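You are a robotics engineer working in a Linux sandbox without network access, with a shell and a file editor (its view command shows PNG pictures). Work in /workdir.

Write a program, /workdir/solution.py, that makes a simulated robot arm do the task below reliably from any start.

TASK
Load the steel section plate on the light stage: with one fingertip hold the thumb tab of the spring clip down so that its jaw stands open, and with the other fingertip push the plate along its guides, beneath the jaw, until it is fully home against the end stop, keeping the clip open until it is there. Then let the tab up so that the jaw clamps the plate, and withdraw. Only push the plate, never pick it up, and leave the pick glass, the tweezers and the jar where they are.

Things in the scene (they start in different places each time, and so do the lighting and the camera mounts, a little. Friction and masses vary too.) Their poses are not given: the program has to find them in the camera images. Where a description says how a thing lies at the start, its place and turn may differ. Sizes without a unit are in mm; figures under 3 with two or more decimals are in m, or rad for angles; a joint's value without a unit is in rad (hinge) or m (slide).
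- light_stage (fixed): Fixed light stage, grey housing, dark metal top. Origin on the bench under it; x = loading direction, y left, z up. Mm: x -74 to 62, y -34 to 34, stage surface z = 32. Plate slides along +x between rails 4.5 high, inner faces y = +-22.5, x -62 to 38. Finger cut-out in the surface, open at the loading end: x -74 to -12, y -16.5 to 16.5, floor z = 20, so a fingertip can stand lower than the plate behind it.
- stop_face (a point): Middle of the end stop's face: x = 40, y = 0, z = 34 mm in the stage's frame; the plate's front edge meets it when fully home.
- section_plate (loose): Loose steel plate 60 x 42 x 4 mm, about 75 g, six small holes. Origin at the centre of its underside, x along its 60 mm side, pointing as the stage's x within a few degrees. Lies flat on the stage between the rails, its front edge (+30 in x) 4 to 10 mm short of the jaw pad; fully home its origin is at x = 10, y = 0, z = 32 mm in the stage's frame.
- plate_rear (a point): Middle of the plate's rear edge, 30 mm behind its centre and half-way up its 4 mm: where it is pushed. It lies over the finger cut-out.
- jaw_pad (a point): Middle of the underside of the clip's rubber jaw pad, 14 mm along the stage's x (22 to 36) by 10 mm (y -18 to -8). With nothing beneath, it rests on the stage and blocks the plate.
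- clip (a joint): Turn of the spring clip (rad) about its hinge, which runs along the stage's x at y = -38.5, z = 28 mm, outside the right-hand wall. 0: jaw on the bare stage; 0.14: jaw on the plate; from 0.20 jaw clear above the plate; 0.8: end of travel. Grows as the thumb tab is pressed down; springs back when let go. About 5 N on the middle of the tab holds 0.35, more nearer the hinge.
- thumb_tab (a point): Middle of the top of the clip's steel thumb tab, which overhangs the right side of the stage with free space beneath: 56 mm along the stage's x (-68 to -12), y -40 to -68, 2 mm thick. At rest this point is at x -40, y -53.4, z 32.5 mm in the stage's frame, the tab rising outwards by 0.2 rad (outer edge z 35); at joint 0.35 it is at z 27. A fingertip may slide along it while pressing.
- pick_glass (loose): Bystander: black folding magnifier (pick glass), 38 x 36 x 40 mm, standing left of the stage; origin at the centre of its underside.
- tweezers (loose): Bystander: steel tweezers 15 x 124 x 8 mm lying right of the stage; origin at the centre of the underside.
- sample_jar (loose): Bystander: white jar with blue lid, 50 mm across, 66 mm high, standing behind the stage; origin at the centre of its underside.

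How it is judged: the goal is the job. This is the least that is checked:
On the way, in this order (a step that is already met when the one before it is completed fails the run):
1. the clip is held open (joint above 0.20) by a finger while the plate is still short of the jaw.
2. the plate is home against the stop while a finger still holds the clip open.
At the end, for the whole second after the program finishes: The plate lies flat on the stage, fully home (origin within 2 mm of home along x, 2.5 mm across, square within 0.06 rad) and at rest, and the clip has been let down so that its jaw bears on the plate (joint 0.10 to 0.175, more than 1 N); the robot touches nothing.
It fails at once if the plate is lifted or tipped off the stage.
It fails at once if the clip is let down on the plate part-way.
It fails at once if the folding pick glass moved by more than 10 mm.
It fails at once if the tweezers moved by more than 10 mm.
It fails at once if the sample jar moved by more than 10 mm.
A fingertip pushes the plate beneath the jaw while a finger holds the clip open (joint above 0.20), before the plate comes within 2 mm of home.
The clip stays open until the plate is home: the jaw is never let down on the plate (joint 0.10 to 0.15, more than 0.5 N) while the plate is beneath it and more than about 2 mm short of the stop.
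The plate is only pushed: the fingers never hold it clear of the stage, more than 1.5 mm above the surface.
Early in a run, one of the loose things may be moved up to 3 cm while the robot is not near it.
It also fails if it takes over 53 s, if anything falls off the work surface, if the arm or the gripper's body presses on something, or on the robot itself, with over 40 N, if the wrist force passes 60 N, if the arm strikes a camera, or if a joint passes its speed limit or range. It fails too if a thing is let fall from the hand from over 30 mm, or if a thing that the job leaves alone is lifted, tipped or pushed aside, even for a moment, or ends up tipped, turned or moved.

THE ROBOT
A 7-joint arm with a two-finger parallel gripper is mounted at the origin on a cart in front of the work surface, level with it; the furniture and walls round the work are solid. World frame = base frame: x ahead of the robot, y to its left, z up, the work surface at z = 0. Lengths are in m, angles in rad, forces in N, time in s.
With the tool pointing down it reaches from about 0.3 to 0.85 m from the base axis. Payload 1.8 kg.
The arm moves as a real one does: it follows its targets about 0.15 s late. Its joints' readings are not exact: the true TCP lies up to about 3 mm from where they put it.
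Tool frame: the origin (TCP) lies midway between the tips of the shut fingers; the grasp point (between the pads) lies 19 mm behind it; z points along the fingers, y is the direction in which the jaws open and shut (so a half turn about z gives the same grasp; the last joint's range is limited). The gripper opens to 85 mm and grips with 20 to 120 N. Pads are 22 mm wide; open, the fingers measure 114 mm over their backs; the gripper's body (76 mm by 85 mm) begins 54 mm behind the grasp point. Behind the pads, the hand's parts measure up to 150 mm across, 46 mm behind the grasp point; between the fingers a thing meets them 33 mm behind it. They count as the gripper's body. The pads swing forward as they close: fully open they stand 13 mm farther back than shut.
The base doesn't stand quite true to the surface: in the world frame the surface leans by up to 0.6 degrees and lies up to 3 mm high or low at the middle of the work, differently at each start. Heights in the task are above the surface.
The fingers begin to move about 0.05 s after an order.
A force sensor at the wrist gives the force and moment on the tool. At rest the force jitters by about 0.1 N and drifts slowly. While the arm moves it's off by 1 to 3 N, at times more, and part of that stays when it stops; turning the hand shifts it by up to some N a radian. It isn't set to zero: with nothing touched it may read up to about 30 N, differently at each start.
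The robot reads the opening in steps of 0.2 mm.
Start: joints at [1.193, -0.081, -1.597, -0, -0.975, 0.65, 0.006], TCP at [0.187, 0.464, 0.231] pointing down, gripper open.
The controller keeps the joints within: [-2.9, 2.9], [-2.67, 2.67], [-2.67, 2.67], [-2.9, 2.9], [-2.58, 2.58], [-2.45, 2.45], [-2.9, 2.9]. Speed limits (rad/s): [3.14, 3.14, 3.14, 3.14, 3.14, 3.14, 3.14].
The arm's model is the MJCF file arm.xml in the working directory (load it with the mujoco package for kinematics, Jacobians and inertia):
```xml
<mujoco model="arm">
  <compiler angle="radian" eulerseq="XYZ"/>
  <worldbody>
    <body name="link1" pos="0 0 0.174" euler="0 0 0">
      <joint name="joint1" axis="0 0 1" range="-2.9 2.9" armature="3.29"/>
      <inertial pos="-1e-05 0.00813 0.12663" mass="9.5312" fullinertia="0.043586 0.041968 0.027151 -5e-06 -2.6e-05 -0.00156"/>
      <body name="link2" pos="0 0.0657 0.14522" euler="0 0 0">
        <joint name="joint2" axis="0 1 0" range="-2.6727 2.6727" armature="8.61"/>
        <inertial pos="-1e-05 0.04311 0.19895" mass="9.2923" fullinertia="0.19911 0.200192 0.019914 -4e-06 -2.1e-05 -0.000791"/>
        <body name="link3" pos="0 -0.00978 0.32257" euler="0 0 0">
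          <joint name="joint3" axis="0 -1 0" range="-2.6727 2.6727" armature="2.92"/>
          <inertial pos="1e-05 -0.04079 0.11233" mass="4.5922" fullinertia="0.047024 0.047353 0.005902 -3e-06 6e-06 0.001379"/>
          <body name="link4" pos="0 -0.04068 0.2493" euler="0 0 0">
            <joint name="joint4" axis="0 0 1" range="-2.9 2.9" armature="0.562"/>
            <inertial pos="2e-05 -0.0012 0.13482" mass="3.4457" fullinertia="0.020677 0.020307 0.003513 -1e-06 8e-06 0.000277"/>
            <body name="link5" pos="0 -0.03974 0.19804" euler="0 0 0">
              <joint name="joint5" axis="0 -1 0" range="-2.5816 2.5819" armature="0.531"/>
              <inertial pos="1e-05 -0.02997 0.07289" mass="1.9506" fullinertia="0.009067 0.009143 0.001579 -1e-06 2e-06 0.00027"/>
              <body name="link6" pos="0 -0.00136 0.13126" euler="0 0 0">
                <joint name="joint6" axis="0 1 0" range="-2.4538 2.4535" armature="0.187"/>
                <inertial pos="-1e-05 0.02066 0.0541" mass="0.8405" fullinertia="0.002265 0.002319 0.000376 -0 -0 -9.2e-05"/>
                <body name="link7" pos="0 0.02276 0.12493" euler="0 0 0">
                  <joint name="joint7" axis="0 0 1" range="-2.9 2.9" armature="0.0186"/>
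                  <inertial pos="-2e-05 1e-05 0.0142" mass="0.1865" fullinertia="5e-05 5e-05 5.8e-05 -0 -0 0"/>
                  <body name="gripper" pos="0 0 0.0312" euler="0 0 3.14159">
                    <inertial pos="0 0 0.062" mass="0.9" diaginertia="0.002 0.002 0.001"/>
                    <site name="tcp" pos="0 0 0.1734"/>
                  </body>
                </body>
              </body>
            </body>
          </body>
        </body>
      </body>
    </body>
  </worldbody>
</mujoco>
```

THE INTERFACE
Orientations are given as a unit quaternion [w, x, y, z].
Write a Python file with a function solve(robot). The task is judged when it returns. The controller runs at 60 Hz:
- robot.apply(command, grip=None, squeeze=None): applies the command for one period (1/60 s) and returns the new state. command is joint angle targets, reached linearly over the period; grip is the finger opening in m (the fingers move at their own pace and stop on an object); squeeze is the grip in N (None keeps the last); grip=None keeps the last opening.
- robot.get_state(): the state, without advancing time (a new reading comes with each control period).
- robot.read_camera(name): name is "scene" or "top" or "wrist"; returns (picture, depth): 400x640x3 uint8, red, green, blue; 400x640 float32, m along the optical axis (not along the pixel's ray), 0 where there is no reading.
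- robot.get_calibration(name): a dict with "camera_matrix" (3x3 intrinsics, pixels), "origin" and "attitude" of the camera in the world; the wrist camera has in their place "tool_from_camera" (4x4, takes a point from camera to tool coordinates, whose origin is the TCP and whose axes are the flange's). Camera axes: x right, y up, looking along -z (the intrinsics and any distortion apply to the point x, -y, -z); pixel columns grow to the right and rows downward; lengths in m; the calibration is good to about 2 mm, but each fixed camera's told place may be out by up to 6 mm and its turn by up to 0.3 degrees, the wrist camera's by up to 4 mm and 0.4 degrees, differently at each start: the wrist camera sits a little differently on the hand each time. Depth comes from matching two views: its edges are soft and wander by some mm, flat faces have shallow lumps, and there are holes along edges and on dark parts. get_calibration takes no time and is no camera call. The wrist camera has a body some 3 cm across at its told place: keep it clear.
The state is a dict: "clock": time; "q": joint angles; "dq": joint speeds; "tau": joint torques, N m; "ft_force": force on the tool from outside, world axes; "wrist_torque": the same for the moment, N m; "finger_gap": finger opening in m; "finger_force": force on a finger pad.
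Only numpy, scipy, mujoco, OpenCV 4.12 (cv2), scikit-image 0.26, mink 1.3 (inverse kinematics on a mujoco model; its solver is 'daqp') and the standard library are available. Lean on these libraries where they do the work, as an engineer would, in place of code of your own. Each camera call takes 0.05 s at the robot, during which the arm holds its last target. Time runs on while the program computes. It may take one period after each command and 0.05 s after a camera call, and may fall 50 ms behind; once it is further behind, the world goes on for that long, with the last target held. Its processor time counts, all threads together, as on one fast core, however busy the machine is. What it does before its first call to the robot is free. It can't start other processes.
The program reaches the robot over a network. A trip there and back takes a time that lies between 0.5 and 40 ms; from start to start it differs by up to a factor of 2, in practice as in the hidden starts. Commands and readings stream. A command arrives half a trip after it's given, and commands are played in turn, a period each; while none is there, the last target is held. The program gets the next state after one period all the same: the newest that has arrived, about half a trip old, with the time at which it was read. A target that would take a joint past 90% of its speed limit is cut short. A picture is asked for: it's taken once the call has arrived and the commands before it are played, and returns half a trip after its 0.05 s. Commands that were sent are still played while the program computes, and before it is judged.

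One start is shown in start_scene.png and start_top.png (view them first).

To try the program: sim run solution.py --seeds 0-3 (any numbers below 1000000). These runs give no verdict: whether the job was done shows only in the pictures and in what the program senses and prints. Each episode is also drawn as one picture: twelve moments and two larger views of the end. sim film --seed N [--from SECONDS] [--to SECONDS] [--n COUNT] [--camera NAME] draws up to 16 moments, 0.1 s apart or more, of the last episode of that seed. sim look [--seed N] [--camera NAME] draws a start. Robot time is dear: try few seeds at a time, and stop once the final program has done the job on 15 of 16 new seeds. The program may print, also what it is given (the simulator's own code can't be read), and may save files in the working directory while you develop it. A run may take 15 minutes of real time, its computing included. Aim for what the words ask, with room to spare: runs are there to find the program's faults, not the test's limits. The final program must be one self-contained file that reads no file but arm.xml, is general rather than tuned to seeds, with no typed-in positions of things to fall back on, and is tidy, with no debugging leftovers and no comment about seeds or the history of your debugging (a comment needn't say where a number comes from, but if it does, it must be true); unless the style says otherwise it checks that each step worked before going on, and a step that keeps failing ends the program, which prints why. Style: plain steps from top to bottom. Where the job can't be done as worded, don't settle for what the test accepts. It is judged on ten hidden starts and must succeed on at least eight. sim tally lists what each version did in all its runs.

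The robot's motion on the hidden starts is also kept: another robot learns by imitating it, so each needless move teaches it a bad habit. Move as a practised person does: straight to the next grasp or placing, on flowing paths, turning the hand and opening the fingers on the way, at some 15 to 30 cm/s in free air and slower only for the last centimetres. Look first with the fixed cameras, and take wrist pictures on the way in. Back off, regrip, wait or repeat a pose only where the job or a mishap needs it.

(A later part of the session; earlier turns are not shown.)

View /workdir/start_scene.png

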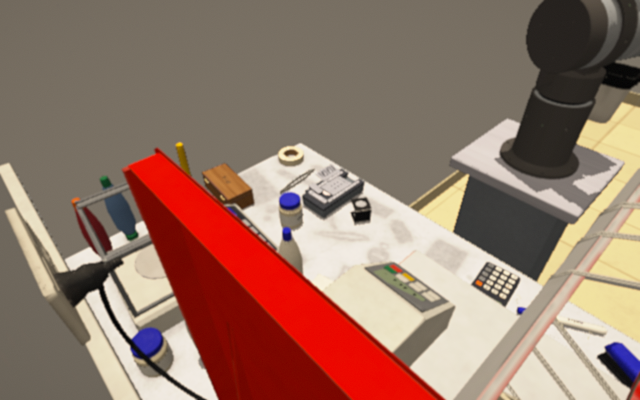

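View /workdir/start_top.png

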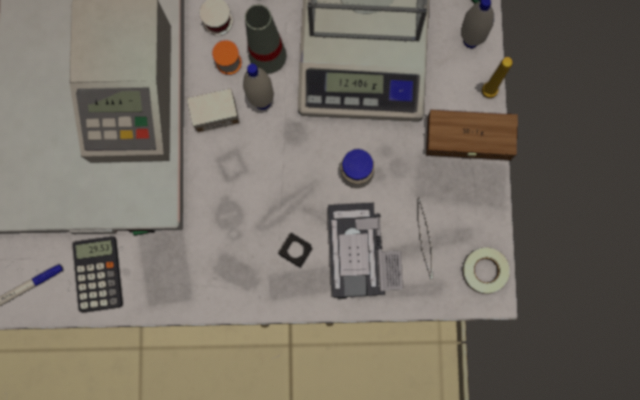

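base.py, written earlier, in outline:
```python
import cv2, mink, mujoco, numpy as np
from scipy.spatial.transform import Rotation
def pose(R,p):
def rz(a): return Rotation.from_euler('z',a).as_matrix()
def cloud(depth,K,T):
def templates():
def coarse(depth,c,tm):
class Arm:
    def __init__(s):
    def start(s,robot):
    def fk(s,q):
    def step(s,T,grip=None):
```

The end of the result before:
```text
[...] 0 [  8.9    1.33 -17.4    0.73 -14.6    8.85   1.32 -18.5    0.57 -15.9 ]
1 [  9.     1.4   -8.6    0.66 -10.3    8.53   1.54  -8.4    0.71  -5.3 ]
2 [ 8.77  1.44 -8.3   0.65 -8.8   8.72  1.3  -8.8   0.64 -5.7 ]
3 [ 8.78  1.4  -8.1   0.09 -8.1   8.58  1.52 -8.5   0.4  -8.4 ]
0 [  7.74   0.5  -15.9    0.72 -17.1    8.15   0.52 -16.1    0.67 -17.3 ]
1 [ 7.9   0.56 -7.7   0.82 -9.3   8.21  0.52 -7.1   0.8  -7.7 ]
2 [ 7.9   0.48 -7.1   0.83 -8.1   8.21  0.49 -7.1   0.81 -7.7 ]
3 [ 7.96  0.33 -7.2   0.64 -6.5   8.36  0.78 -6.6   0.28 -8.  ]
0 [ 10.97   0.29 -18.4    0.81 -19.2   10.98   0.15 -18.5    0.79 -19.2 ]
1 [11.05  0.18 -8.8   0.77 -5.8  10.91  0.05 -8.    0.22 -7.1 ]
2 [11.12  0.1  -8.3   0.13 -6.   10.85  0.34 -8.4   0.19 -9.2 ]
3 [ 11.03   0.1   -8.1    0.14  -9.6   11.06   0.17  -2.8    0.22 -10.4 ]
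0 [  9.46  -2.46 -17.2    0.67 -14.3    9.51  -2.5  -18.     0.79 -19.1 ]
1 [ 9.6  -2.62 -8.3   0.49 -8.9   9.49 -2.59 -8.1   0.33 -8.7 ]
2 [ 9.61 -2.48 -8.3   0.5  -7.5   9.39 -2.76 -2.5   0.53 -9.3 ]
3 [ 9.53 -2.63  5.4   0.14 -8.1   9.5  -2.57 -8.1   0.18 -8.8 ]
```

```bash
cd /workdir; cat > v6.py <<'E'
import pickle,glob,time
from base import *
from scipy.special import expit
from scipy.optimize import least_squares
np.set_printoptions(precision=2,suppress=True,linewidth=170)
def band(v,a,b,s): return expit((v-a)/s)-expit((v-b)/s)
def outline(x,y,s):
    return np.maximum(band(x,-74,62,s)*band(y,-42,34,s),band(x,-68,-12,s)*band(y,-68,0,s))
def relief(x,y,px,py,s):
    plate=band(x,px-30,px+30,s)*band(y,py-21,py+21,s)
    return 32+4*plate+4.5*band(x,-62,38,s)*band(abs(y),22.5,29.5,s)-12*(1-band(x,px-30,99,s))*(abs(y)<16.5)
def fit(dp,K,C,S):
    E=np.linalg.inv(S)@C
    K2=K.copy();K2[:2]/=2
    P=cloud(dp[::2,::2],K2,E)*1e3;eye=E[:3,3]*1e3
    P=P[(P[:,2]<52)&(P[:,2]>-12)]
    z=P[:,2]
    m=(abs(P[:,0]+15)<15)&(abs(P[:,1])<12);z0=np.median(z[m])-36
    Q=eye+(P-eye)*((36+z0-eye[2])/(z-eye[2]))[:,None];z=z-z0
    def xy(p,Q):
        c,s=np.cos(p[2]/50),np.sin(p[2]/50);a,b=Q[:,0]-p[0],Q[:,1]-p[1];return c*a+s*b,c*b-s*a
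    k=np.flatnonzero((Q[:,0]>-95)&(Q[:,1]>-85)&(Q[:,1]<50))[::13]
    p=least_squares(lambda p:outline(*xy(p,Q[k]),3)-(z[k]>16),np.zeros(3),loss='soft_l1',f_scale=.3,ftol=1e-3).x
    p0=p
    x,y=xy(p,Q)
    k=(x>-69)&(x<34)&(abs(y)<31.5)&~((x>17)&(y<0))&(abs(abs(y)-16.5)>3.5)
    k=np.flatnonzero(k)[::2];q=Q[k];zz=z[k]
    xs=np.arange(-50,15);px=np.percentile(x[(abs(y)<12)&(z>34)&(z<38)&(x<15)&(x>-70)],.5)+30
    p=np.r_[p,px,0,0,0,0]
    def res(p,s):
        x,y=xy(p,q);return relief(x,y,p[3],p[4],s)+p[5]+p[6]*x/50+p[7]*y/50-zz
    for s in(1.2,.45):
        r=least_squares(res,p,args=(s,),loss='soft_l1',f_scale=.7,ftol=1e-3);p=r.x
    return p0,p,z0,np.mean(abs(r.fun)),len(k),xy(p,Q),z,(xy(p,q),r.fun)
ims=[]
for f in sorted(glob.glob('data/b_*.pkl')):
    d=pickle.load(open(f,'rb'));K=d['c']['camera_matrix'];TC=d['c']['tool_from_camera']
    for k in (1,2,3):
        (im,dp),st,T=d['w'][k];t=time.time()
        p0,p,z0,e,n,(x,y),z,((a,b),rr)=fit(dp,K,T@TC,d['S']);print(p0,p,'%.2f %.2f'%(z0+p[5],e),n,'%.3f'%(time.time()-t),'bench %.1f'%(z0+p[5]+d['S'][2,3]*1e3))
        if k==2:
            I=np.zeros((600,450,3),np.uint8)
            for X,Y,c in zip(a,b,cv2.applyColorMap(np.uint8(np.clip(128+rr*50,0,255))[:,None],cv2.COLORMAP_JET)[:,0]): cv2.circle(I,(int(225-Y*5),int(200-X*5)),3,[int(v) for v in c],-1)
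            ims.append(I)
            m=(x>24)&(x<34)&(y>-35)&(y<-13);print('jaw',np.polyfit(y[m]+38.5,z[m]-p[5],1)*[100,1],p[7]*2)
cv2.imwrite('pics/v.png',np.hstack(ims))
E
OMP_NUM_THREADS=1 python v6.py
```

View /workdir/pics/v.png

```text
[-2.61 -2.94 -0.91] [ -5.9   -3.18  -0.79 -12.63   0.67  -0.11  -0.13   0.59] -2.25 0.62 2283 0.037 bench 2.1
[-2.26 -3.5  -0.93] [ -5.43  -3.39  -0.81 -12.98   0.7   -0.06   0.01   0.64] -2.22 0.61 3013 0.051 bench 2.1
jaw [-11.57  42.58] 1.2797517483464134
[-3.   -4.28 -0.84] [ -5.33  -3.69  -0.83 -13.28   0.59  -0.1   -0.1    0.71] -2.16 0.73 3845 0.050 bench 2.2
[-3.96 -5.23 -0.58] [ -6.58  -5.22  -1.13 -14.11   0.21  -0.02   0.02   0.45] -6.40 0.65 2186 0.036 bench -2.2
[-3.31 -5.67 -1.24] [ -5.76  -5.29  -1.27 -15.22   0.38  -0.04  -0.     0.33] -6.49 0.60 2854 0.037 bench -2.2
jaw [-11.08  42.8 ] 0.6519879764926887
[-4.14 -5.45 -0.76] [ -6.77  -5.17  -1.18 -14.31   0.46  -0.01  -0.01   0.35] -6.45 0.72 3656 0.045 bench -2.2
[4.14 4.29 0.12] [  1.03   4.64   0.41 -16.82  -0.13   0.14   0.52   0.48] -5.03 0.61 2304 0.038 bench -3.1
[4.57 4.03 0.15] [  1.31   4.58   0.64 -17.66  -0.11   0.26   0.55   0.52] -4.98 0.61 3026 0.049 bench -3.0
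jaw [-13.53  43.54] 1.0350064771047556
[3.3  3.75 0.65] [  1.54   4.43   0.44 -17.73  -0.11   0.32   0.6    0.58] -4.83 0.73 3855 0.048 bench -2.9
[ 0.46 -7.03 -0.23] [ -2.56  -6.19   0.35 -15.96   0.02  -0.07  -0.32   0.14] 1.92 0.62 2401 0.042 bench -0.7
[ 0.77 -6.79  0.06] [ -2.89  -6.3    0.08 -15.89  -0.    -0.07  -0.38   0.26] 1.80 0.63 3171 0.042 bench -0.8
jaw [-13.82  43.04] 0.5150344055287214
[ 0.59 -6.68 -0.13] [ -2.71  -6.44   0.09 -16.14   0.03  -0.05  -0.31   0.21] 1.90 0.70 4138 0.047 bench -0.7
```

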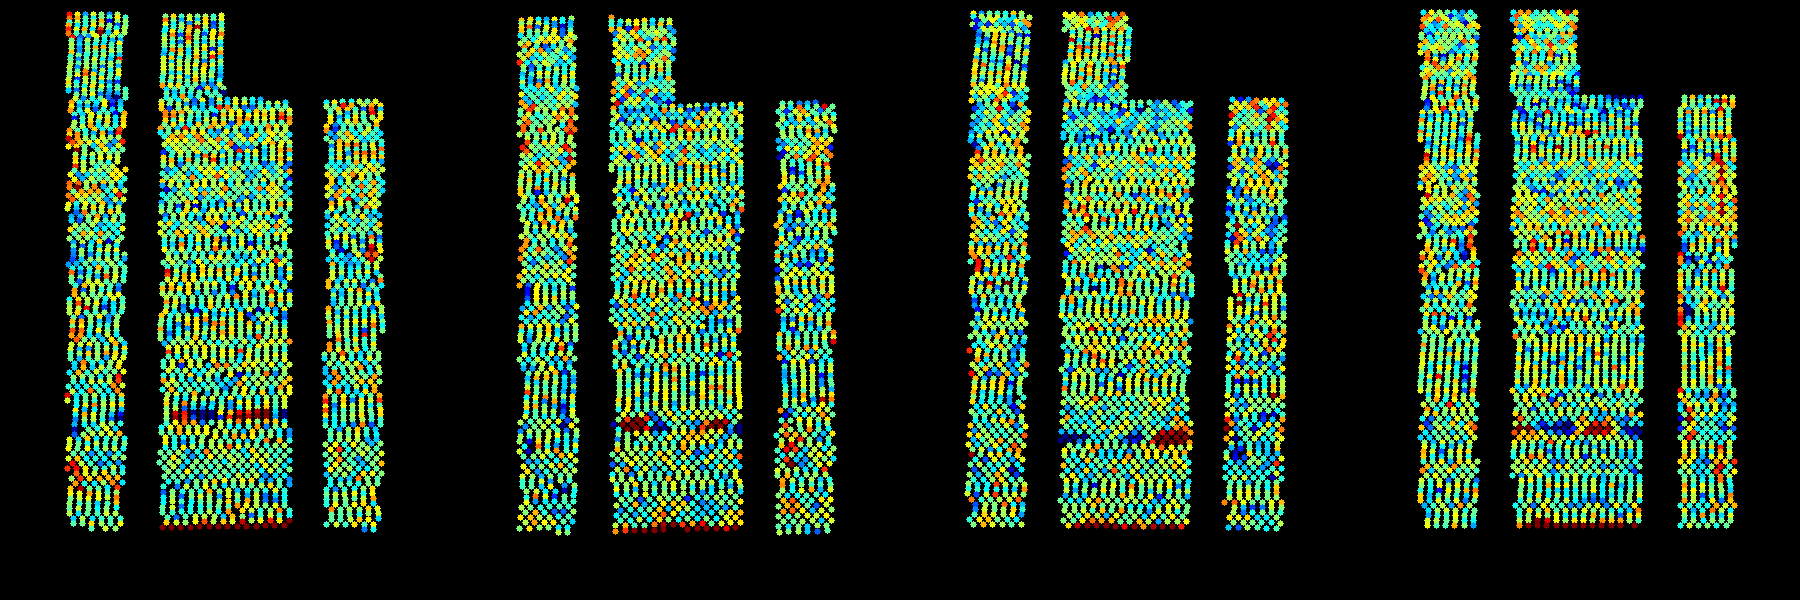

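```bash
cd /workdir; cat > solution.py <<'E'
"""Load the section plate on the light stage.

The hand points down with its fingers half open across the stage. The right
fingertip presses the clip's thumb tab and slides along it while the left one,
standing in the cut-out, pushes the plate home.

Poses are 4x4 matrices in metres. Points in the stage's frame are in mm.
"""
import cv2
import mink
import mujoco
import numpy as np
from scipy.optimize import least_squares
from scipy.spatial.transform import Rotation
from scipy.special import comb, expit

DT = 1 / 60
MM = 1e-3
CAMERA_TIME = 0.05

# Hand (mm)
GAP = 54.0              # finger opening: one tip on the plate's axis, one on the tab
PAD_HALF_WIDTH = 11.0
PAD_THICKNESS = 7.0
TIP_BACK_OPEN = 17.5    # fingertips behind the TCP, fully open
TIP_BACK = 8.4          # the same at GAP

# Places of the pushing fingertip in the stage's frame (mm)
LOOK_X, LOOK_Z = -46.0, 80.0
PRESS_Z = 26.0          # tab well down, other tip still clear of the cut-out's floor
LOWEST_Z = 22.0
RUN_UP = 7.0            # room left behind the plate when coming down
HOME_X = -20.0          # the plate's rear edge when it is home
CLEAR_Z = 100.0

# Checks
CLIP_OPEN = 0.30        # rad
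CLIP_CLAMPED = (0.09, 0.19)
HOME_GAP = 1.0          # mm between plate and stop
STOP_FORCE = 4.0        # N above the sliding force
BUMP_FORCE = 20.0       # N
TRIES = 3

CELL = 3.0              # mm, grid of the height map from the top camera


class Failure(Exception):
    """A step did not work."""


def pose(rotation, position):
    matrix = np.eye(4)
    matrix[:3, :3], matrix[:3, 3] = rotation, position
    return matrix


def yawed(angle, position):
    return pose(Rotation.from_euler("z", angle).as_matrix(), position)


def hand_at(stage, x, z):
    """TCP pose with the left fingertip's front edge at (x, 0, z) on the stage."""
    tcp = np.array([x - PAD_HALF_WIDTH, -(GAP + PAD_THICKNESS) / 2, z - TIP_BACK])
    return stage @ pose(np.diag([1.0, -1.0, -1.0]), tcp * MM)


# ---------------------------------------------------------------- motion

class Arm:
    def __init__(self):
        self.model = mujoco.MjModel.from_xml_path("arm.xml")
        self.data = mujoco.MjData(self.model)
        self.config = mink.Configuration(self.model)
        self.reach = mink.FrameTask("tcp", "site", position_cost=1.0, orientation_cost=0.5)

    def connect(self, robot):
        self.robot = robot
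        self.state = robot.get_state()
        self.config.update(self.state["q"])
        self.target = self.tcp()
        self.forces = [self.state["ft_force"]]

    def tcp(self, ago=0.0):
        """Measured TCP pose, `ago` seconds before the latest reading."""
        self.data.qpos[:] = self.state["q"] - ago * self.state["dq"]
        mujoco.mj_kinematics(self.model, self.data)
        return pose(self.data.site_xmat[0].reshape(3, 3), self.data.site_xpos[0])

    def force(self, periods=3):
        return np.mean(self.forces[-periods:], axis=0)

    def step(self, target):
        """Command a TCP pose for one period."""
        self.reach.set_target(mink.SE3.from_matrix(target))
        for _ in range(2):
            speed = mink.solve_ik(self.config, [self.reach], DT, "daqp", damping=1e-6)
            self.config.integrate_inplace(speed, DT)
        self.target = target
        self.state = self.robot.apply(self.config.q, grip=GAP * MM)
        self.forces.append(self.state["ft_force"])

    def hold(self, seconds):
        for _ in range(round(seconds / DT)):
            self.step(self.target)

    def move(self, goal, speed, ramps, via=(), until=None):
        """Follow a Bezier curve to `goal`, drawn towards the poses in `via`.

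        `ramps` are the times taken to reach `speed` and to come to rest.
        Returns False if `until` cut the move short.
        """
        start = self.target
        knots = np.array([p[:3, 3] for p in (start, *via, goal)])
        order = len(knots) - 1
        k, u = np.arange(order + 1), np.linspace(0, 1, 400)[:, None]
        curve = (comb(order, k) * u ** k * (1 - u) ** (order - k)) @ knots
        arc = np.r_[0, np.cumsum(np.linalg.norm(np.diff(curve, axis=0), axis=1))]

        duration = max(arc[-1] / speed + sum(ramps) / 2, sum(ramps))
        t = np.arange(DT / 2, duration, DT)
        pace = np.sin(np.pi / 2 * np.minimum(1, np.minimum(t / ramps[0], (duration - t) / ramps[1]))) ** 2
        shares = np.cumsum(pace) / pace.sum()
        points = np.column_stack([np.interp(shares * arc[-1], arc, c) for c in curve.T])
        turn = Rotation.from_matrix(goal[:3, :3] @ start[:3, :3].T).as_rotvec()
        turns = Rotation.from_rotvec(shares[:, None] * turn).as_matrix()

        for rotation, point in zip(turns, points):
            self.step(pose(rotation @ start[:3, :3], point))
            if until is not None and until():
                return False
        return True


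# ---------------------------------------------------------------- vision

def cloud(depth, intrinsics, frame_from_camera, stride=1):
    """Depth picture as points (mm) in the given frame."""
    rows, cols = np.nonzero(depth[::stride, ::stride] > 0)
    rows, cols = rows * stride, cols * stride
    (fx, _, cx), (_, fy, cy) = intrinsics[:2]
    rays = np.column_stack([(cols - cx) / fx, (cy - rows) / fy, -np.ones(len(rows))])
    points = rays * depth[rows, cols][:, None]
    return (points @ frame_from_camera[:3, :3].T + frame_from_camera[:3, 3]) / MM


def band(v, low, high, soft):
    return expit((v - low) / soft) - expit((v - high) / soft)


def outline(x, y, soft, margin=0.0):
    """1 over the stage and its clip, 0 beside them."""
    body = band(x, -74 - margin, 62 + margin, soft) * band(y, -40 - margin, 34 + margin, soft)
    tab = band(x, -68 - margin, -12 + margin, soft) * band(y, -68 - margin, 0, soft)
    return np.maximum(body, tab)


def relief(x, y, rear, side, soft):
    """Height of the stage's top: rails, cut-out and a plate with its rear edge at `rear`."""
    plate = band(x, rear, rear + 60, soft) * band(y, side - 21, side + 21, soft)
    rails = band(x, -62, 38, soft) * band(abs(y), 22.5, 29.5, soft)
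    cut_out = expit((rear - x) / soft) * (abs(y) < 16.5)
    return 32 + 4 * plate + 4.5 * rails - 12 * cut_out


def stage_templates():
    """(yaw, heights, weights) of the stage seen from above, for each yaw."""
    grid = np.arange(-36, 37) * CELL
    east, north = np.meshgrid(grid, grid, indexing="ij")
    templates = []
    for yaw in np.radians(np.arange(-90, 91, 3)):
        x = east * np.cos(yaw) + north * np.sin(yaw)
        y = north * np.cos(yaw) - east * np.sin(yaw)
        heights = outline(x, y, 2.0) * (34 - 14 * band(x, -99, -45, 2.0) * band(y, -16.5, 16.5, 2.0))
        weights = outline(x, y, 0.5, margin=12.0)
        templates.append((yaw, np.float32(heights), np.float32(weights / weights.sum())))
    return templates


def find_stage(robot, templates):
    """Pose of the stage to about a centimetre, from the top camera."""
    calibration = robot.get_calibration("top")
    attitude = Rotation.from_quat(np.roll(calibration["attitude"], -1)).as_matrix()
    for _ in range(TRIES):
        _, depth = robot.read_camera("top")
        points = cloud(depth, calibration["camera_matrix"], pose(attitude, calibration["origin"]))
        points = points[(points[:, 2] > -20) & (np.hypot(points[:, 0], points[:, 1]) < 900)]
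        bench = np.median(points[points[:, 2] < 15, 2])

        corner = points[:, :2].min(axis=0) - 36 * CELL
        cells = np.round((points[:, :2] - corner) / CELL).astype(int)
        shape = cells.max(axis=0) + 37
        index = np.ravel_multi_index(cells.T, shape)
        total = np.bincount(index, np.clip(points[:, 2] - bench, 0, 60), shape.prod())
        count = np.bincount(index, minlength=shape.prod())
        heights = np.float32(total / np.maximum(count, 1)).reshape(shape)

        matches = []
        for yaw, model, weights in templates:
            squared = (cv2.matchTemplate(heights ** 2, weights, cv2.TM_CCORR)
                       - 2 * cv2.matchTemplate(heights, weights * model, cv2.TM_CCORR))
            least, _, (j, i), _ = cv2.minMaxLoc(squared)
            matches.append((least + np.sum(weights * model ** 2), yaw, i, j))
        misfit, yaw, i, j = min(matches)
        if misfit < 8.0 ** 2:
            return yawed(yaw, np.r_[corner + (np.array([i, j]) + 36) * CELL, bench] * MM)
    raise Failure("the top camera does not show the light stage")


class WristCamera:
    def __init__(self, arm):
        self.arm = arm
        calibration = arm.robot.get_calibration("wrist")
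        self.intrinsics = calibration["camera_matrix"]
        self.mount = np.array(calibration["tool_from_camera"])

    def align_to_fingers(self):
        """Correct the camera's told place by where it sees the open fingers."""
        half_gap = self.arm.state["finger_gap"] / MM / 2
        for _ in range(TRIES):
            picture, depth = self.arm.robot.read_camera("wrist")
            points = cloud(depth, self.intrinsics, self.mount)
            points = points[(points[:, 2] > -45) & (points[:, 2] < -28)]
            errors = [self.finger_error(picture, points, side, half_gap) for side in (1, -1)]
            if errors[0] is not None and errors[1] is not None and np.abs(errors[0] - errors[1]).max() < 3:
                self.mount[:3, 3] -= np.mean(errors, axis=0) * MM
                return
        raise Failure("the wrist camera does not show the fingertips")

    def finger_error(self, picture, points, side, half_gap):
        """Seen minus true place (mm, tool frame) of one open finger, or None."""
        x, y = points[:, 0], points[:, 1] * side
        inner_face = y[(abs(x + 2) < 5) & (abs(y - half_gap) < 7)]
        if len(inner_face) < 30:
            return None
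        inner = np.median(inner_face)
        front_face = x[(x > 3) & (abs(y - inner - PAD_THICKNESS / 2) < 2)]
        if len(front_face) < 30:
            return None
        front = np.median(front_face)

        # The tip is the sharpest change of colour along the pad's front face.
        along = np.arange(-7, 7, 0.1) - TIP_BACK_OPEN
        across = side * (inner + np.linspace(2, 5, 7))
        face = np.stack(np.broadcast_arrays(front, across, along[:, None]), axis=-1) * MM
        rays = ((face - self.mount[:3, 3]) @ self.mount[:3, :3] * [1, -1, -1]) @ self.intrinsics.T
        pixels = np.float32(rays[..., :2] / rays[..., 2:])
        colours = cv2.remap(np.log(np.float32(picture) + 10), pixels, None, cv2.INTER_CUBIC).mean(axis=1)
        tip = along[5 + np.linalg.norm(colours[10:] - colours[:-10], axis=1).argmax()]
        return np.array([front - PAD_HALF_WIDTH, side * (inner - half_gap), tip + TIP_BACK_OPEN])

    def look(self, stage):
        """A new picture as points in the stage's frame, and the camera's place there."""
        _, depth = self.arm.robot.read_camera("wrist")
        self.arm.state = self.arm.robot.get_state()
        camera = np.linalg.inv(stage) @ self.arm.tcp(ago=CAMERA_TIME) @ self.mount
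        points = cloud(depth, self.intrinsics, camera, stride=2)
        return points[(points[:, 2] > -12) & (points[:, 2] < 62)], camera[:3, 3] / MM


def fit_stage(points, eye, guess):
    """Exact pose of the stage and x of the plate's rear edge, or None if they do not fit."""
    middle = (abs(points[:, 0] + 10) < 15) & (abs(points[:, 1]) < 12)
    if middle.sum() < 50:
        return None
    rise = np.median(points[middle, 2]) - 36
    z = points[:, 2] - rise
    # Edges are placed where their rays cross the level of the plate's top.
    flat = eye[:2] + (points[:, :2] - eye[:2]) * ((36 + rise - eye[2]) / (points[:, 2] - eye[2]))[:, None]
    lever = 50.0    # mm; scales the turn and the slopes to the size of the shifts

    def on_stage(p, xy):
        c, s = np.cos(p[2] / lever), np.sin(p[2] / lever)
        a, b = (xy - p[:2]).T
        return c * a + s * b, c * b - s * a

    near = np.flatnonzero((flat[:, 0] > -95) & (flat[:, 1] > -85) & (flat[:, 1] < 50))[::17]
    rough = least_squares(lambda p: outline(*on_stage(p, flat[near] - [3, 0]), 3.0) - (z[near] > 16),
                          np.zeros(3), loss="soft_l1", f_scale=0.3, ftol=1e-3).x

    x, y = on_stage(rough, flat)
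    plate = (abs(y) < 12) & (abs(z - 36) < 2) & (x > -70) & (x < 15)
    if plate.sum() < 50:
        return None
    under_jaw = (x > 19) & (y < 0)
    walls = abs(abs(y) - 16.5) < 3.5
    top = np.flatnonzero((x > -67) & (x < 36) & (abs(y) < 31.5) & ~under_jaw & ~walls)[::2]
    flat, z = flat[top], z[top]

    def misfit(p, soft):
        u, v = on_stage(p, flat)
        return relief(u, v, p[3], p[4], soft) + p[5] + (p[6] * u + p[7] * v) / lever - z

    p = np.r_[rough, np.percentile(x[plate], 0.5), np.zeros(4)]
    for soft in (1.2, 0.45):
        result = least_squares(misfit, p, args=(soft,), loss="soft_l1", f_scale=0.7, ftol=1e-3)
        p = result.x
    if np.mean(abs(result.fun)) > 1.2:
        return None
    lean = Rotation.from_rotvec([p[7] / lever, -p[6] / lever, 0]).as_matrix()
    to_top = pose(np.eye(3), [0, 0, 36 * MM])
    stage = guess @ yawed(p[2] / lever, np.r_[p[:2], rise + p[5]] * MM)
    return stage @ to_top @ pose(lean, np.zeros(3)) @ np.linalg.inv(to_top), p[3]


def clip_angle(points):
    """The clip's turn, from the slope of the jaw's back, which is level at 0.14."""
    x, y, z = points.T
    jaw = (x > 24) & (x < 34) & (y > -35) & (y < -19) & (z > 38)
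    if jaw.sum() < 20:
        raise Failure("the wrist camera does not show the clip's jaw")
    return 0.14 + np.arctan(np.polyfit(y[jaw], z[jaw], 1)[0])


def gap_to_stop(points):
    """Width (mm) of the 4 mm deep groove between the plate and the end stop."""
    x, y, z = points[(points[:, 1] > 0) & (points[:, 1] < 17)].T
    level = np.median(z[(x > 0) & (x < 10)])
    stations = np.arange(12, 44, 0.5)
    strips = [z[abs(x - s) < 0.5] for s in stations]
    if min(map(len, strips)) == 0:
        raise Failure("the wrist camera does not show the end stop")
    dips = level - np.array([strip.mean() for strip in strips])
    return 0.5 * dips[dips > 0.7].sum() / 4


# ---------------------------------------------------------------- the job

def load_plate(robot):
    arm, templates = Arm(), stage_templates()
    arm.connect(robot)
    camera = WristCamera(arm)

    # 1. Look before moving.
    camera.align_to_fingers()
    stage = find_stage(robot, templates)

    # 2. Swing over to the loading end, setting the fingers on the way.
    above = hand_at(stage, LOOK_X, LOOK_Z)
    arm.move(above, 0.28, (0.6, 0.8), via=[hand_at(stage, LOOK_X, LOOK_Z + 100)])

    # 3. Measure the stage and the plate from close by.
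    for _ in range(TRIES):
        fit = fit_stage(*camera.look(stage), stage)
        if fit is not None:
            break
    else:
        raise Failure("the wrist camera does not show the plate on the stage")
    stage, rear = fit
    print("stage",stage[:3,3],"rear",rear)

    x = rear - RUN_UP
    arm.move(hand_at(stage,x,42),.1,(.3,.4));arm.hold(.4);f0=arm.force(6)
    for z in (42,36,33,30,28,26):
        arm.move(hand_at(stage,x,z),.02,(.15,.15));arm.hold(.4)
        P,_=camera.look(stage);a=clip_angle(P)
        print(z,a,(arm.force(6)-f0)@stage[:3,:3],((np.linalg.inv(stage)@arm.tcp())[:3,3]-(np.linalg.inv(stage)@arm.target)[:3,3])*1e3,arm.state['finger_gap'])
        if a>.45 or np.linalg.norm(arm.force(6)-f0)>12: break
    if a<.28: return
    for x in (-24,-22,-21,-20,-19,-18,-17):
        arm.move(hand_at(stage,x,z),.02,(.15,.15));arm.hold(.3)
        P,_=camera.look(stage);F=(arm.force(6)-f0)@stage[:3,:3]
        print('x',x,clip_angle(P),gap_to_stop(P),F,((np.linalg.inv(stage)@arm.tcp())[:3,3]-(np.linalg.inv(stage)@arm.target)[:3,3])*1e3)
        if F[0]<-15: break
    arm.move(hand_at(stage,-23,z),.02,(.15,.15))
    arm.move(hand_at(stage,-23,80),.05,(.15,.15));arm.hold(.3)
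    P,e=camera.look(stage);print(clip_angle(P),gap_to_stop(P),fit_stage(P,e,stage))


def solve(robot):
    try:
        load_plate(robot)
    except Failure as why:
        print("Stopped:", why)
E
cat > mk.sh <<'E'
cat solution.py > dbg.py
cat >> dbg.py <<'F'

import pickle
np.set_printoptions(precision=3,suppress=True,linewidth=170)
class Spy:
    def __init__(s,r): s.r=r;s.log=[];s.pics=[]
    def apply(s,q,grip=None,squeeze=None):
        st=s.r.apply(q,grip,squeeze);s.log.append((np.array(q),st));return st
    def get_state(s): return s.r.get_state()
    def get_calibration(s,n): return s.r.get_calibration(n)
    def read_camera(s,n):
        p=s.r.read_camera(n);s.pics.append((n,p,s.r.get_state()));return p
_solve=solve;_fit=fit_stage;FITS=[]
def fit_stage(*a):
    r=_fit(*a);FITS.append(r);return r
def solve(robot):
    s=Spy(robot)
    try: _solve(s)
    finally:
        c=robot.get_calibration('top');name='/workdir/data/r_%.4f.pkl'%c['origin'][0];print(name)
        pickle.dump(dict(log=s.log,pics=s.pics,fits=FITS,top=c,wrist=robot.get_calibration('wrist')),open(name,'wb'))
F
E
sh mk.sh; sim run dbg.py --seeds 0-1
```

```text
seed 0: ran (12.25 s, 0.28 s of it while the program computed)
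  peaks (forces smoothed over 0.04 s; joint_speed as a share of its limit): {'wrist_N': 40.68, 'joint_speed': 0.27}
  printed:
    stage [ 0.505 -0.238  0.002] rear -43.4018619166193
    42 0.0072054523393534076 [ 0.183 -0.052  0.104] [-0.02   0.037 -0.074] 0.053928
    36 0.12757017841453844 [-0.459 -1.944  2.991] [ 0.076 -0.277  0.127] 0.053928
    33 0.2573771440308649 [-0.545 -2.592  3.881] [ 0.071 -0.421  0.086] 0.053928
    30 0.407855158825515 [-0.313 -2.994  4.288] [ 0.071 -0.284  0.004] 0.053928
    28 0.5267457312274184 [-0.185 -1.702  4.717] [ 0.077 -0.062  0.028] 0.053928
    Stopped: the wrist camera does not show the end stop
    /workdir/data/r_0.3602.pkl
seed 1: ran (12.08 s, 0.22 s of it while the program computed)
  peaks (forces smoothed over 0.04 s; joint_speed as a share of its limit): {'wrist_N': 32.27, 'joint_speed': 0.24}
  printed:
    stage [ 0.541 -0.127 -0.001] rear -45.99246636283606
    42 -0.008221379265045209 [-0.001 -0.137  0.235] [-0.087 -0.089 -0.066] 0.053928
    36 0.10325658839588009 [-1.263 -1.178  2.447] [-0.167 -0.716  0.19 ] 0.053928
    33 0.24006631319446212 [-1.608 -3.226  3.615] [-0.039 -0.639  0.13 ] 0.053928
    30 0.3992643353083759 [-1.202 -3.82   3.983] [-0.04  -0.502  0.044] 0.053928
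    28 0.4959699704790864 [-1.712 -4.442  3.859] [-0.067 -0.097 -0.054] 0.053928
    Stopped: the wrist camera does not show the end stop
    /workdir/data/r_0.3709.pkl
seed 0 drawn, picture: /workdir/pics/film_10_0.png
seed 1 drawn, picture: /workdir/pics/film_10_1.png
2 run
```

```bash
cd /workdir; cat > an.py <<'E'
import pickle,sys
from solution import *
np.set_printoptions(precision=2,suppress=True,linewidth=170)
d=pickle.load(open(sys.argv[1],'rb'));a=Arm();S=[f for f in d['fits'] if f][0][0];Si=np.linalg.inv(S)
def fk(q):
    a.state=dict(q=q,dq=0*q);return (Si@a.tcp())[:3,3]*1e3+[PAD_HALF_WIDTH,(GAP+PAD_THICKNESS)/2,TIP_BACK]
f0=[st for q,st in d['log'] if st['clock']>3.6][0]['ft_force']
for q,st in [l for l in d['log'] if float(sys.argv[2])<l[1]['clock']<float(sys.argv[3])][::int(sys.argv[4])]:
    print('%.2f'%st['clock'],fk(q),fk(st['q']),(st['ft_force']-f0)@S[:3,:3],'%.1f'%(st['finger_gap']*1e3))
ims=[p[0][...,::-1] for n,p,s in d['pics'] if n=='wrist'][-4:]
cv2.imwrite('pics/v.png',np.vstack([np.hstack(ims[:2]),np.hstack(ims[2:])]))
E
python an.py data/r_0.3709.pkl 9.4 13 3;python an.py data/r_0.3602.pkl 9.4 13 3
```

View /workdir/pics/v.png

```text
9.42 [-42.49   0.    28.  ] [-51.58   2.17  24.21] [-5.9  -5.16  5.99] 53.9
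9.47 [-41.49   0.    28.  ] [-51.37   2.29  24.17] [-8.02 -6.85  7.52] 53.9
9.52 [-40.49   0.    28.  ] [-51.05   2.47  24.12] [-8.92 -7.28  9.73] 53.9
9.57 [-39.49   0.    28.  ] [-50.75   2.64  24.07] [-9.43 -7.45 11.66] 53.9
9.62 [-38.49   0.    28.  ] [-50.42   2.8   24.04] [-10.06  -7.04  11.7 ] 53.9
9.67 [-37.49   0.    28.  ] [-50.13   2.94  24.03] [-10.89  -7.41  11.58] 53.9
9.72 [-36.49   0.    28.  ] [-49.94   3.05  24.01] [-12.94  -8.8   12.62] 53.9
9.77 [-35.49   0.    28.  ] [-49.32   3.28  23.97] [-12.67  -7.5   13.75] 53.9
9.82 [-34.49   0.    28.  ] [-48.54   3.53  23.96] [-11.76  -6.47  12.98] 53.9
9.87 [-33.49   0.    28.  ] [-48.35   3.63  23.94] [-14.93  -8.64  13.94] 53.9
9.92 [-32.49   0.    28.  ] [-47.78   3.79  23.9 ] [-14.95  -7.62  15.3 ] 53.9
9.97 [-31.49   0.    28.  ] [-47.16   3.98  23.9 ] [-14.27  -6.88  14.01] 53.9
10.02 [-30.49   0.    28.  ] [-46.92   4.07  23.88] [-16.85  -8.71  15.69] 53.9
10.07 [-29.49   0.    28.  ] [-46.92   4.08  23.85] [-17.72  -8.92  17.2 ] 53.9
10.12 [-28.49   0.    28.  ] [-46.62   4.17  23.84] [-18.67  -9.46  17.78] 53.9
10.17 [-27.49   0.    28.  ] [-45.78   4.32  23.84] [-18.79  -9.04  18.65] 53.9
10.22 [-26.49   0.    28.  ] [-45.26   4.4   23.84] [-18.95  -9.17  18.47] 53.9
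10.27 [-25.49   0.    28.  ] [-45.03   4.45  23.83] [-20.52  -9.94  19.38] 53.9
10.32 [-24.58   0.    28.  ] [-44.41   4.52  23.82] [-20.87  -9.83  19.96] 53.9
10.37 [-24.08   0.    28.  ] [-43.77   4.57  23.82] [-21.24  -9.67  20.12] 53.9
10.42 [-24.   0.  28.] [-43.23   4.62  23.81] [-22.09  -9.86  20.85] 53.9
10.47 [-24.  -0.  28.] [-42.7    4.64  23.81] [-21.97  -9.7   21.24] 53.9
10.52 [-24.   0.  28.] [-42.53   4.65  23.81] [-22.33  -9.79  21.55] 53.9
10.57 [-24.   0.  28.] [-42.5    4.65  23.8 ] [-22.61  -9.59  21.68] 53.9
10.62 [-24.   0.  28.] [-42.5    4.66  23.8 ] [-22.47  -9.51  21.73] 53.9
10.67 [-24.   0.  28.] [-42.5    4.66  23.8 ] [-22.7   -9.58  21.67] 53.9
10.72 [-24.   0.  28.] [-42.5    4.66  23.81] [-22.81  -9.64  21.53] 53.9
9.41 [-44.9   0.   28. ] [-50.38   0.61  25.39] [-0.23 -0.14  7.06] 53.9
9.46 [-43.9   0.   28. ] [-50.34   0.81  24.78] [-1.05  0.2   7.08] 53.9
9.51 [-42.9   0.   28. ] [-50.31   0.91  24.46] [-1.92  0.56  6.84] 53.9
9.56 [-41.9   0.   28. ] [-50.3    0.94  24.38] [-3.    0.32  8.31] 53.9
9.61 [-40.9   0.   28. ] [-50.29   0.97  24.33] [-3.97 -0.24 11.2 ] 53.9
9.66 [-39.9   0.   28. ] [-50.28   0.97  24.32] [-5.11 -0.62 12.13] 53.9
9.71 [-38.9   0.   28. ] [-50.27   0.98  24.31] [-6.35 -0.64 12.78] 53.9
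9.76 [-37.9   0.   28. ] [-50.27   0.98  24.3 ] [-7.33 -0.86 13.91] 53.9
9.81 [-36.9   0.   28. ] [-50.26   0.99  24.29] [-8.46 -1.07 15.05] 53.9
9.86 [-35.9   0.   28. ] [-50.23   0.99  24.28] [-9.62 -1.19 16.22] 53.9
9.91 [-34.9   0.   28. ] [-50.22   1.    24.27] [-10.73  -1.35  17.7 ] 53.9
9.96 [-33.9   0.   28. ] [-50.22   1.01  24.25] [-11.68  -1.63  18.98] 53.9
10.01 [-32.9   0.   28. ] [-50.19   1.02  24.24] [-12.91  -1.79  19.93] 53.9
10.06 [-31.9   0.   28. ] [-50.18   1.02  24.23] [-13.82  -1.48  21.29] 53.9
10.11 [-30.9   0.   28. ] [-50.17   1.03  24.22] [-15.05  -1.88  22.62] 53.9
10.16 [-29.9   0.   28. ] [-50.14   1.04  24.21] [-15.91  -1.85  23.62] 53.9
10.21 [-28.9   0.   28. ] [-50.14   1.04  24.2 ] [-16.98  -2.22  24.56] 53.9
10.26 [-27.9   0.   28. ] [-50.13   1.05  24.18] [-18.07  -2.51  25.68] 53.9
10.31 [-26.9   0.   28. ] [-50.1    1.05  24.18] [-18.74  -2.86  26.75] 53.9
10.36 [-25.9   0.   28. ] [-50.09   1.06  24.17] [-19.73  -3.05  28.03] 53.9
10.41 [-24.92   0.    28.  ] [-50.09   1.07  24.15] [-21.07  -2.98  29.08] 53.9
10.46 [-24.22   0.    28.  ] [-50.05   1.07  24.14] [-21.83  -3.11  30.05] 53.9
10.51 [-24.01   0.    28.  ] [-50.05   1.08  24.14] [-22.86  -3.2   31.19] 53.9
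10.56 [-24.  -0.  28.] [-50.04   1.09  24.12] [-23.8   -3.35  32.36] 53.9
10.61 [-24.   0.  28.] [-50.04   1.09  24.12] [-24.16  -3.58  32.87] 53.9
10.66 [-24.   0.  28.] [-50.02   1.09  24.12] [-24.15  -3.57  33.32] 53.9
10.71 [-24.  -0.  28.] [-50.02   1.09  24.12] [-24.53  -3.64  33.17] 53.9
10.76 [-24.  -0.  28.] [-50.02   1.09  24.12] [-24.58  -3.73  33.33] 53.9
10.81 [-24.  -0.  28.] [-50.01   1.09  24.12] [-24.62  -3.63  33.3 ] 53.9
```

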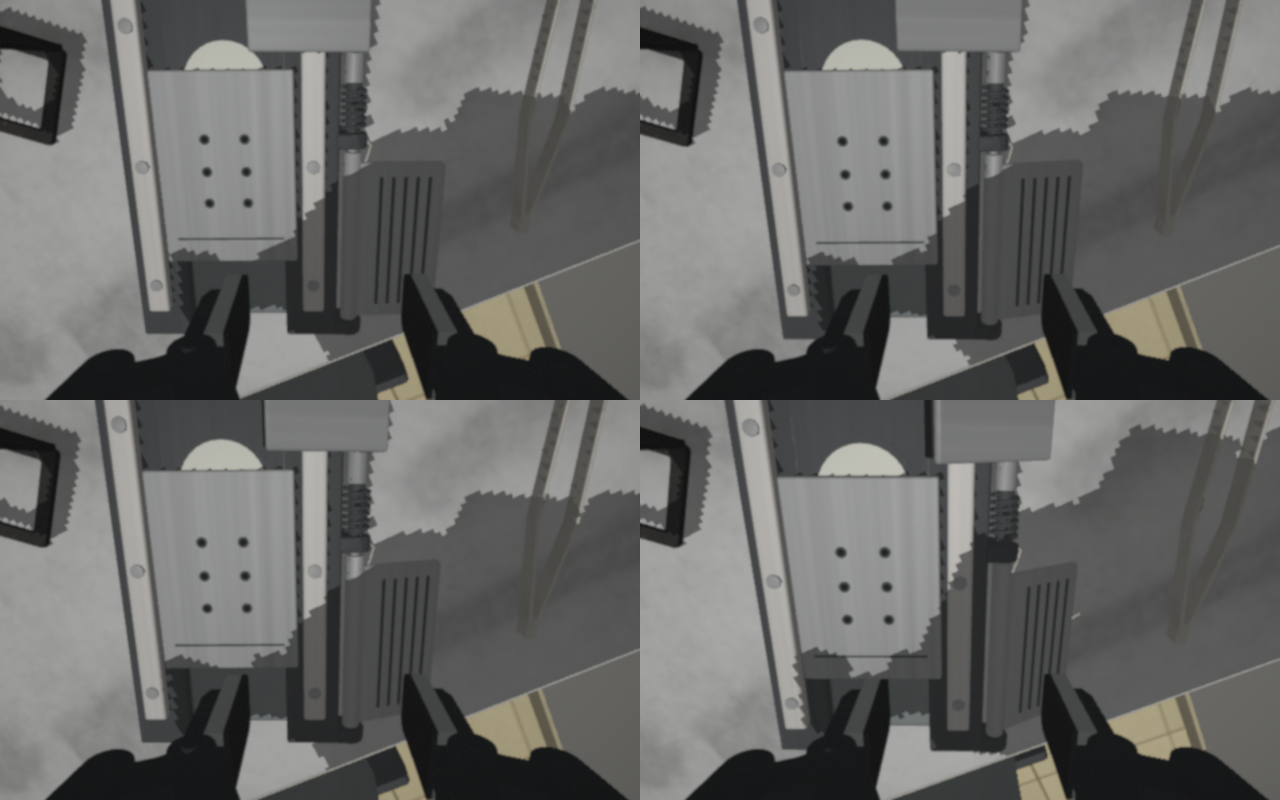

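```bash
cd /workdir; python an.py data/r_0.3602.pkl 8.8 9.5 2; python an.py data/r_0.3709.pkl 8.8 9.5 2;  cat > id.py <<'E'
import pickle,sys
from solution import *
np.set_printoptions(precision=2,suppress=True,linewidth=170)
a=Arm();m=a.model;D=a.data
for f in ('data/r_0.3602.pkl','data/r_0.3709.pkl'):
    d=pickle.load(open(f,'rb'));L=d['log']
    t=np.array([s['clock'] for _,s in L]);qc=np.array([q for q,_ in L]);q=np.array([s['q'] for _,s in L]);dq=np.array([s['dq'] for _,s in L]);tau=np.array([s['tau'] for _,s in L])
    g=[]
    for a_,b_ in zip(q,dq): D.qpos=a_;D.qvel=b_;mujoco.mj_forward(m,D);g.append(D.qfrc_bias.copy())
    y=tau-np.array(g)
    for j in range(7):
        best=[]
        for lag in range(0,8):
            e=np.roll(qc[:,j],lag)-q[:,j];e[:lag]=0
            A=np.c_[e,dq[:,j],np.ones(len(e)),np.gradient(np.roll(qc[:,j],lag))*60][12:-2];c=np.linalg.lstsq(A[:,:3],y[12:-2,j],rcond=None)[0]
            best.append((np.std(A[:,:3]@c-y[12:-2,j]),lag,c))
        print(j,*min(best,key=lambda b:b[0]))
    print('end err mrad',(qc[-1]-q[-1])*1e3,'tau',y[-5:].mean(0))
    J=np.zeros((3,7));mujoco.mj_jacSite(m,D,J,None,0);f0=[st for q,st in d['log'] if st['clock']>3.6][0]['ft_force']
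    print('JtF',J.T@(L[-1][1]['ft_force']-f0),'K',-J.T@(L[-1][1]['ft_force']-f0)/(qc[-1]-q[-1]))
    import matplotlib;matplotlib.use('Agg');import matplotlib.pyplot as plt
    fig,ax=plt.subplots(7,2,figsize=(18,14))
    for j in range(7):
        k=t>3.5
        ax[j,0].plot(t[k],(qc-q)[k,j]*1e3);ax[j,0].grid();ax[j,1].plot(t[k],y[k,j]);ax[j,1].grid()
    plt.tight_layout();plt.savefig('pics/v.png',dpi=80)
E
python id.py
```

```text
8.81 [-50.4   0.   28. ] [-50.33  -0.06  28.02] [-0.56 -1.17  5.57] 53.9
8.84 [-50.4  -0.   28. ] [-50.33  -0.06  28.03] [-0.56 -1.12  5.53] 53.9
8.88 [-50.4  -0.   28. ] [-50.33  -0.06  28.03] [-0.56 -1.24  5.32] 53.9
8.91 [-50.4   0.   28. ] [-50.33  -0.06  28.03] [-0.59 -1.19  5.56] 53.9
8.94 [-50.4   0.   28. ] [-50.33  -0.06  28.02] [-0.47 -1.11  5.47] 53.9
8.97 [-50.4  -0.   28. ] [-50.33  -0.06  28.03] [-0.48 -1.27  5.48] 53.9
9.07 [-50.4  -0.   28. ] [-50.33  -0.06  28.03] [-0.59 -1.14  5.58] 53.9
9.11 [-50.32   0.    28.  ] [-50.33  -0.06  28.03] [-0.66 -1.22  5.55] 53.9
9.14 [-50.04   0.    28.  ] [-50.32  -0.06  28.03] [-0.69 -1.01  5.61] 53.9
9.18 [-49.54   0.    28.  ] [-50.33  -0.05  28.03] [-0.65 -1.33  5.61] 53.9
9.21 [-48.9   0.   28. ] [-50.34  -0.02  28.02] [-0.72 -1.86  5.39] 53.9
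9.24 [-48.24   0.    28.  ] [-50.34   0.01  27.97] [-0.78 -1.87  5.65] 53.9
9.28 [-47.57   0.    28.  ] [-50.35   0.04  27.76] [-0.74 -1.64  6.24] 53.9
9.31 [-46.9   0.   28. ] [-50.35   0.13  27.33] [-0.47 -1.78  6.28] 53.9
9.34 [-46.24   0.    28.  ] [-50.36   0.26  26.73] [-0.11 -0.87  6.45] 53.9
9.38 [-45.57   0.    28.  ] [-50.37   0.42  26.05] [ 0.05 -0.43  6.82] 53.9
9.41 [-44.9   0.   28. ] [-50.38   0.61  25.39] [-0.23 -0.14  7.06] 53.9
9.44 [-44.24   0.    28.  ] [-50.36   0.76  24.93] [-0.9   0.22  7.16] 53.9
9.47 [-43.57   0.    28.  ] [-50.32   0.85  24.66] [-1.26  0.34  7.06] 53.9
8.83 [-52.99   0.    28.  ] [-53.06  -0.1   27.94] [-1.87 -4.29  4.84] 53.9
8.87 [-52.91   0.    28.  ] [-53.06  -0.1   27.94] [-1.88 -4.34  4.85] 53.9
8.90 [-52.63   0.    28.  ] [-53.06  -0.09  27.94] [-1.75 -4.33  4.85] 53.9
8.93 [-52.13   0.    28.  ] [-53.06  -0.09  27.94] [-1.91 -4.44  4.68] 53.9
8.97 [-51.49   0.    28.  ] [-53.06  -0.09  27.94] [-1.86 -4.52  4.82] 53.9
9.00 [-50.83   0.    28.  ] [-53.06  -0.06  27.9 ] [-2.07 -4.76  4.93] 53.9
9.03 [-50.16   0.    28.  ] [-53.06   0.    27.71] [-2.17 -5.23  4.97] 53.9
9.07 [-49.49   0.    28.  ] [-53.06   0.13  27.27] [-2.36 -5.34  5.17] 53.9
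9.10 [-48.83   0.    28.  ] [-53.08   0.32  26.67] [-2.54 -5.95  5.05] 53.9
9.13 [-48.16   0.    28.  ] [-53.09   0.56  26.01] [-2.57 -6.12  5.08] 53.9
9.17 [-47.49   0.    28.  ] [-53.09   0.82  25.34] [-2.62 -6.54  4.82] 53.9
9.20 [-46.83   0.    28.  ] [-53.08   1.09  24.73] [-2.67 -6.48  4.64] 53.9
9.23 [-46.16   0.    28.  ] [-53.04   1.3   24.3 ] [-3.45 -6.58  4.36] 53.9
9.27 [-45.49   0.    28.  ] [-53.    1.3  24.3] [-5.22 -6.76  4.47] 53.9
9.30 [-44.83   0.    28.  ] [-52.61   1.57  24.26] [-4.38 -5.61  5.25] 53.9
9.33 [-44.16   0.    28.  ] [-52.53   1.62  24.24] [-6.53 -7.46  6.75] 53.9
9.37 [-43.49   0.    28.  ] [-52.02   1.92  24.19] [-4.82 -5.75  6.98] 53.9
9.40 [-42.83   0.    28.  ] [-51.93   1.98  24.21] [-7.35 -6.99  6.82] 53.9
9.43 [-42.16   0.    28.  ] [-51.48   2.24  24.13] [-6.55 -5.96  9.33] 53.9
9.47 [-41.49   0.    28.  ] [-51.37   2.29  24.17] [-8.02 -6.85  7.52] 53.9
0 6.027711125372195 5 [4412.81 -347.03   -2.16]
1 9.608264331933299 7 [-1529.91   124.79    13.72]
2 4.521079026805956 6 [1886.55 -115.71   -6.4 ]
3 1.4595707181604476 7 [1467.04 -116.86    2.11]
4 1.7609423784492104 5 [455.28 -32.54   1.1 ]
5 0.3094401219996645 7 [181.06  -6.71  -0.76]
6 0.24490528170074685 5 [120.26  -8.39  -0.04]
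end err mrad [  0.97   1.74   9.3    0.56  21.59 -33.71   6.73] tau [10.38 24.48  9.82  2.1  12.31 -7.16  0.85]
JtF [-2.83 -9.18 -0.36 -2.62 -9.94  8.66 -0.  ] K [2922.76 5264.82   38.23 4658.99  460.18  256.98    0.  ]
Traceback (most recent call last):
  File "/workdir/id.py", line 21, in <module>
    import matplotlib;matplotlib.use('Agg');import matplotlib.pyplot as plt
    ^^^^^^^^^^^^^^^^^
ModuleNotFoundError: No module named 'matplotlib'
```

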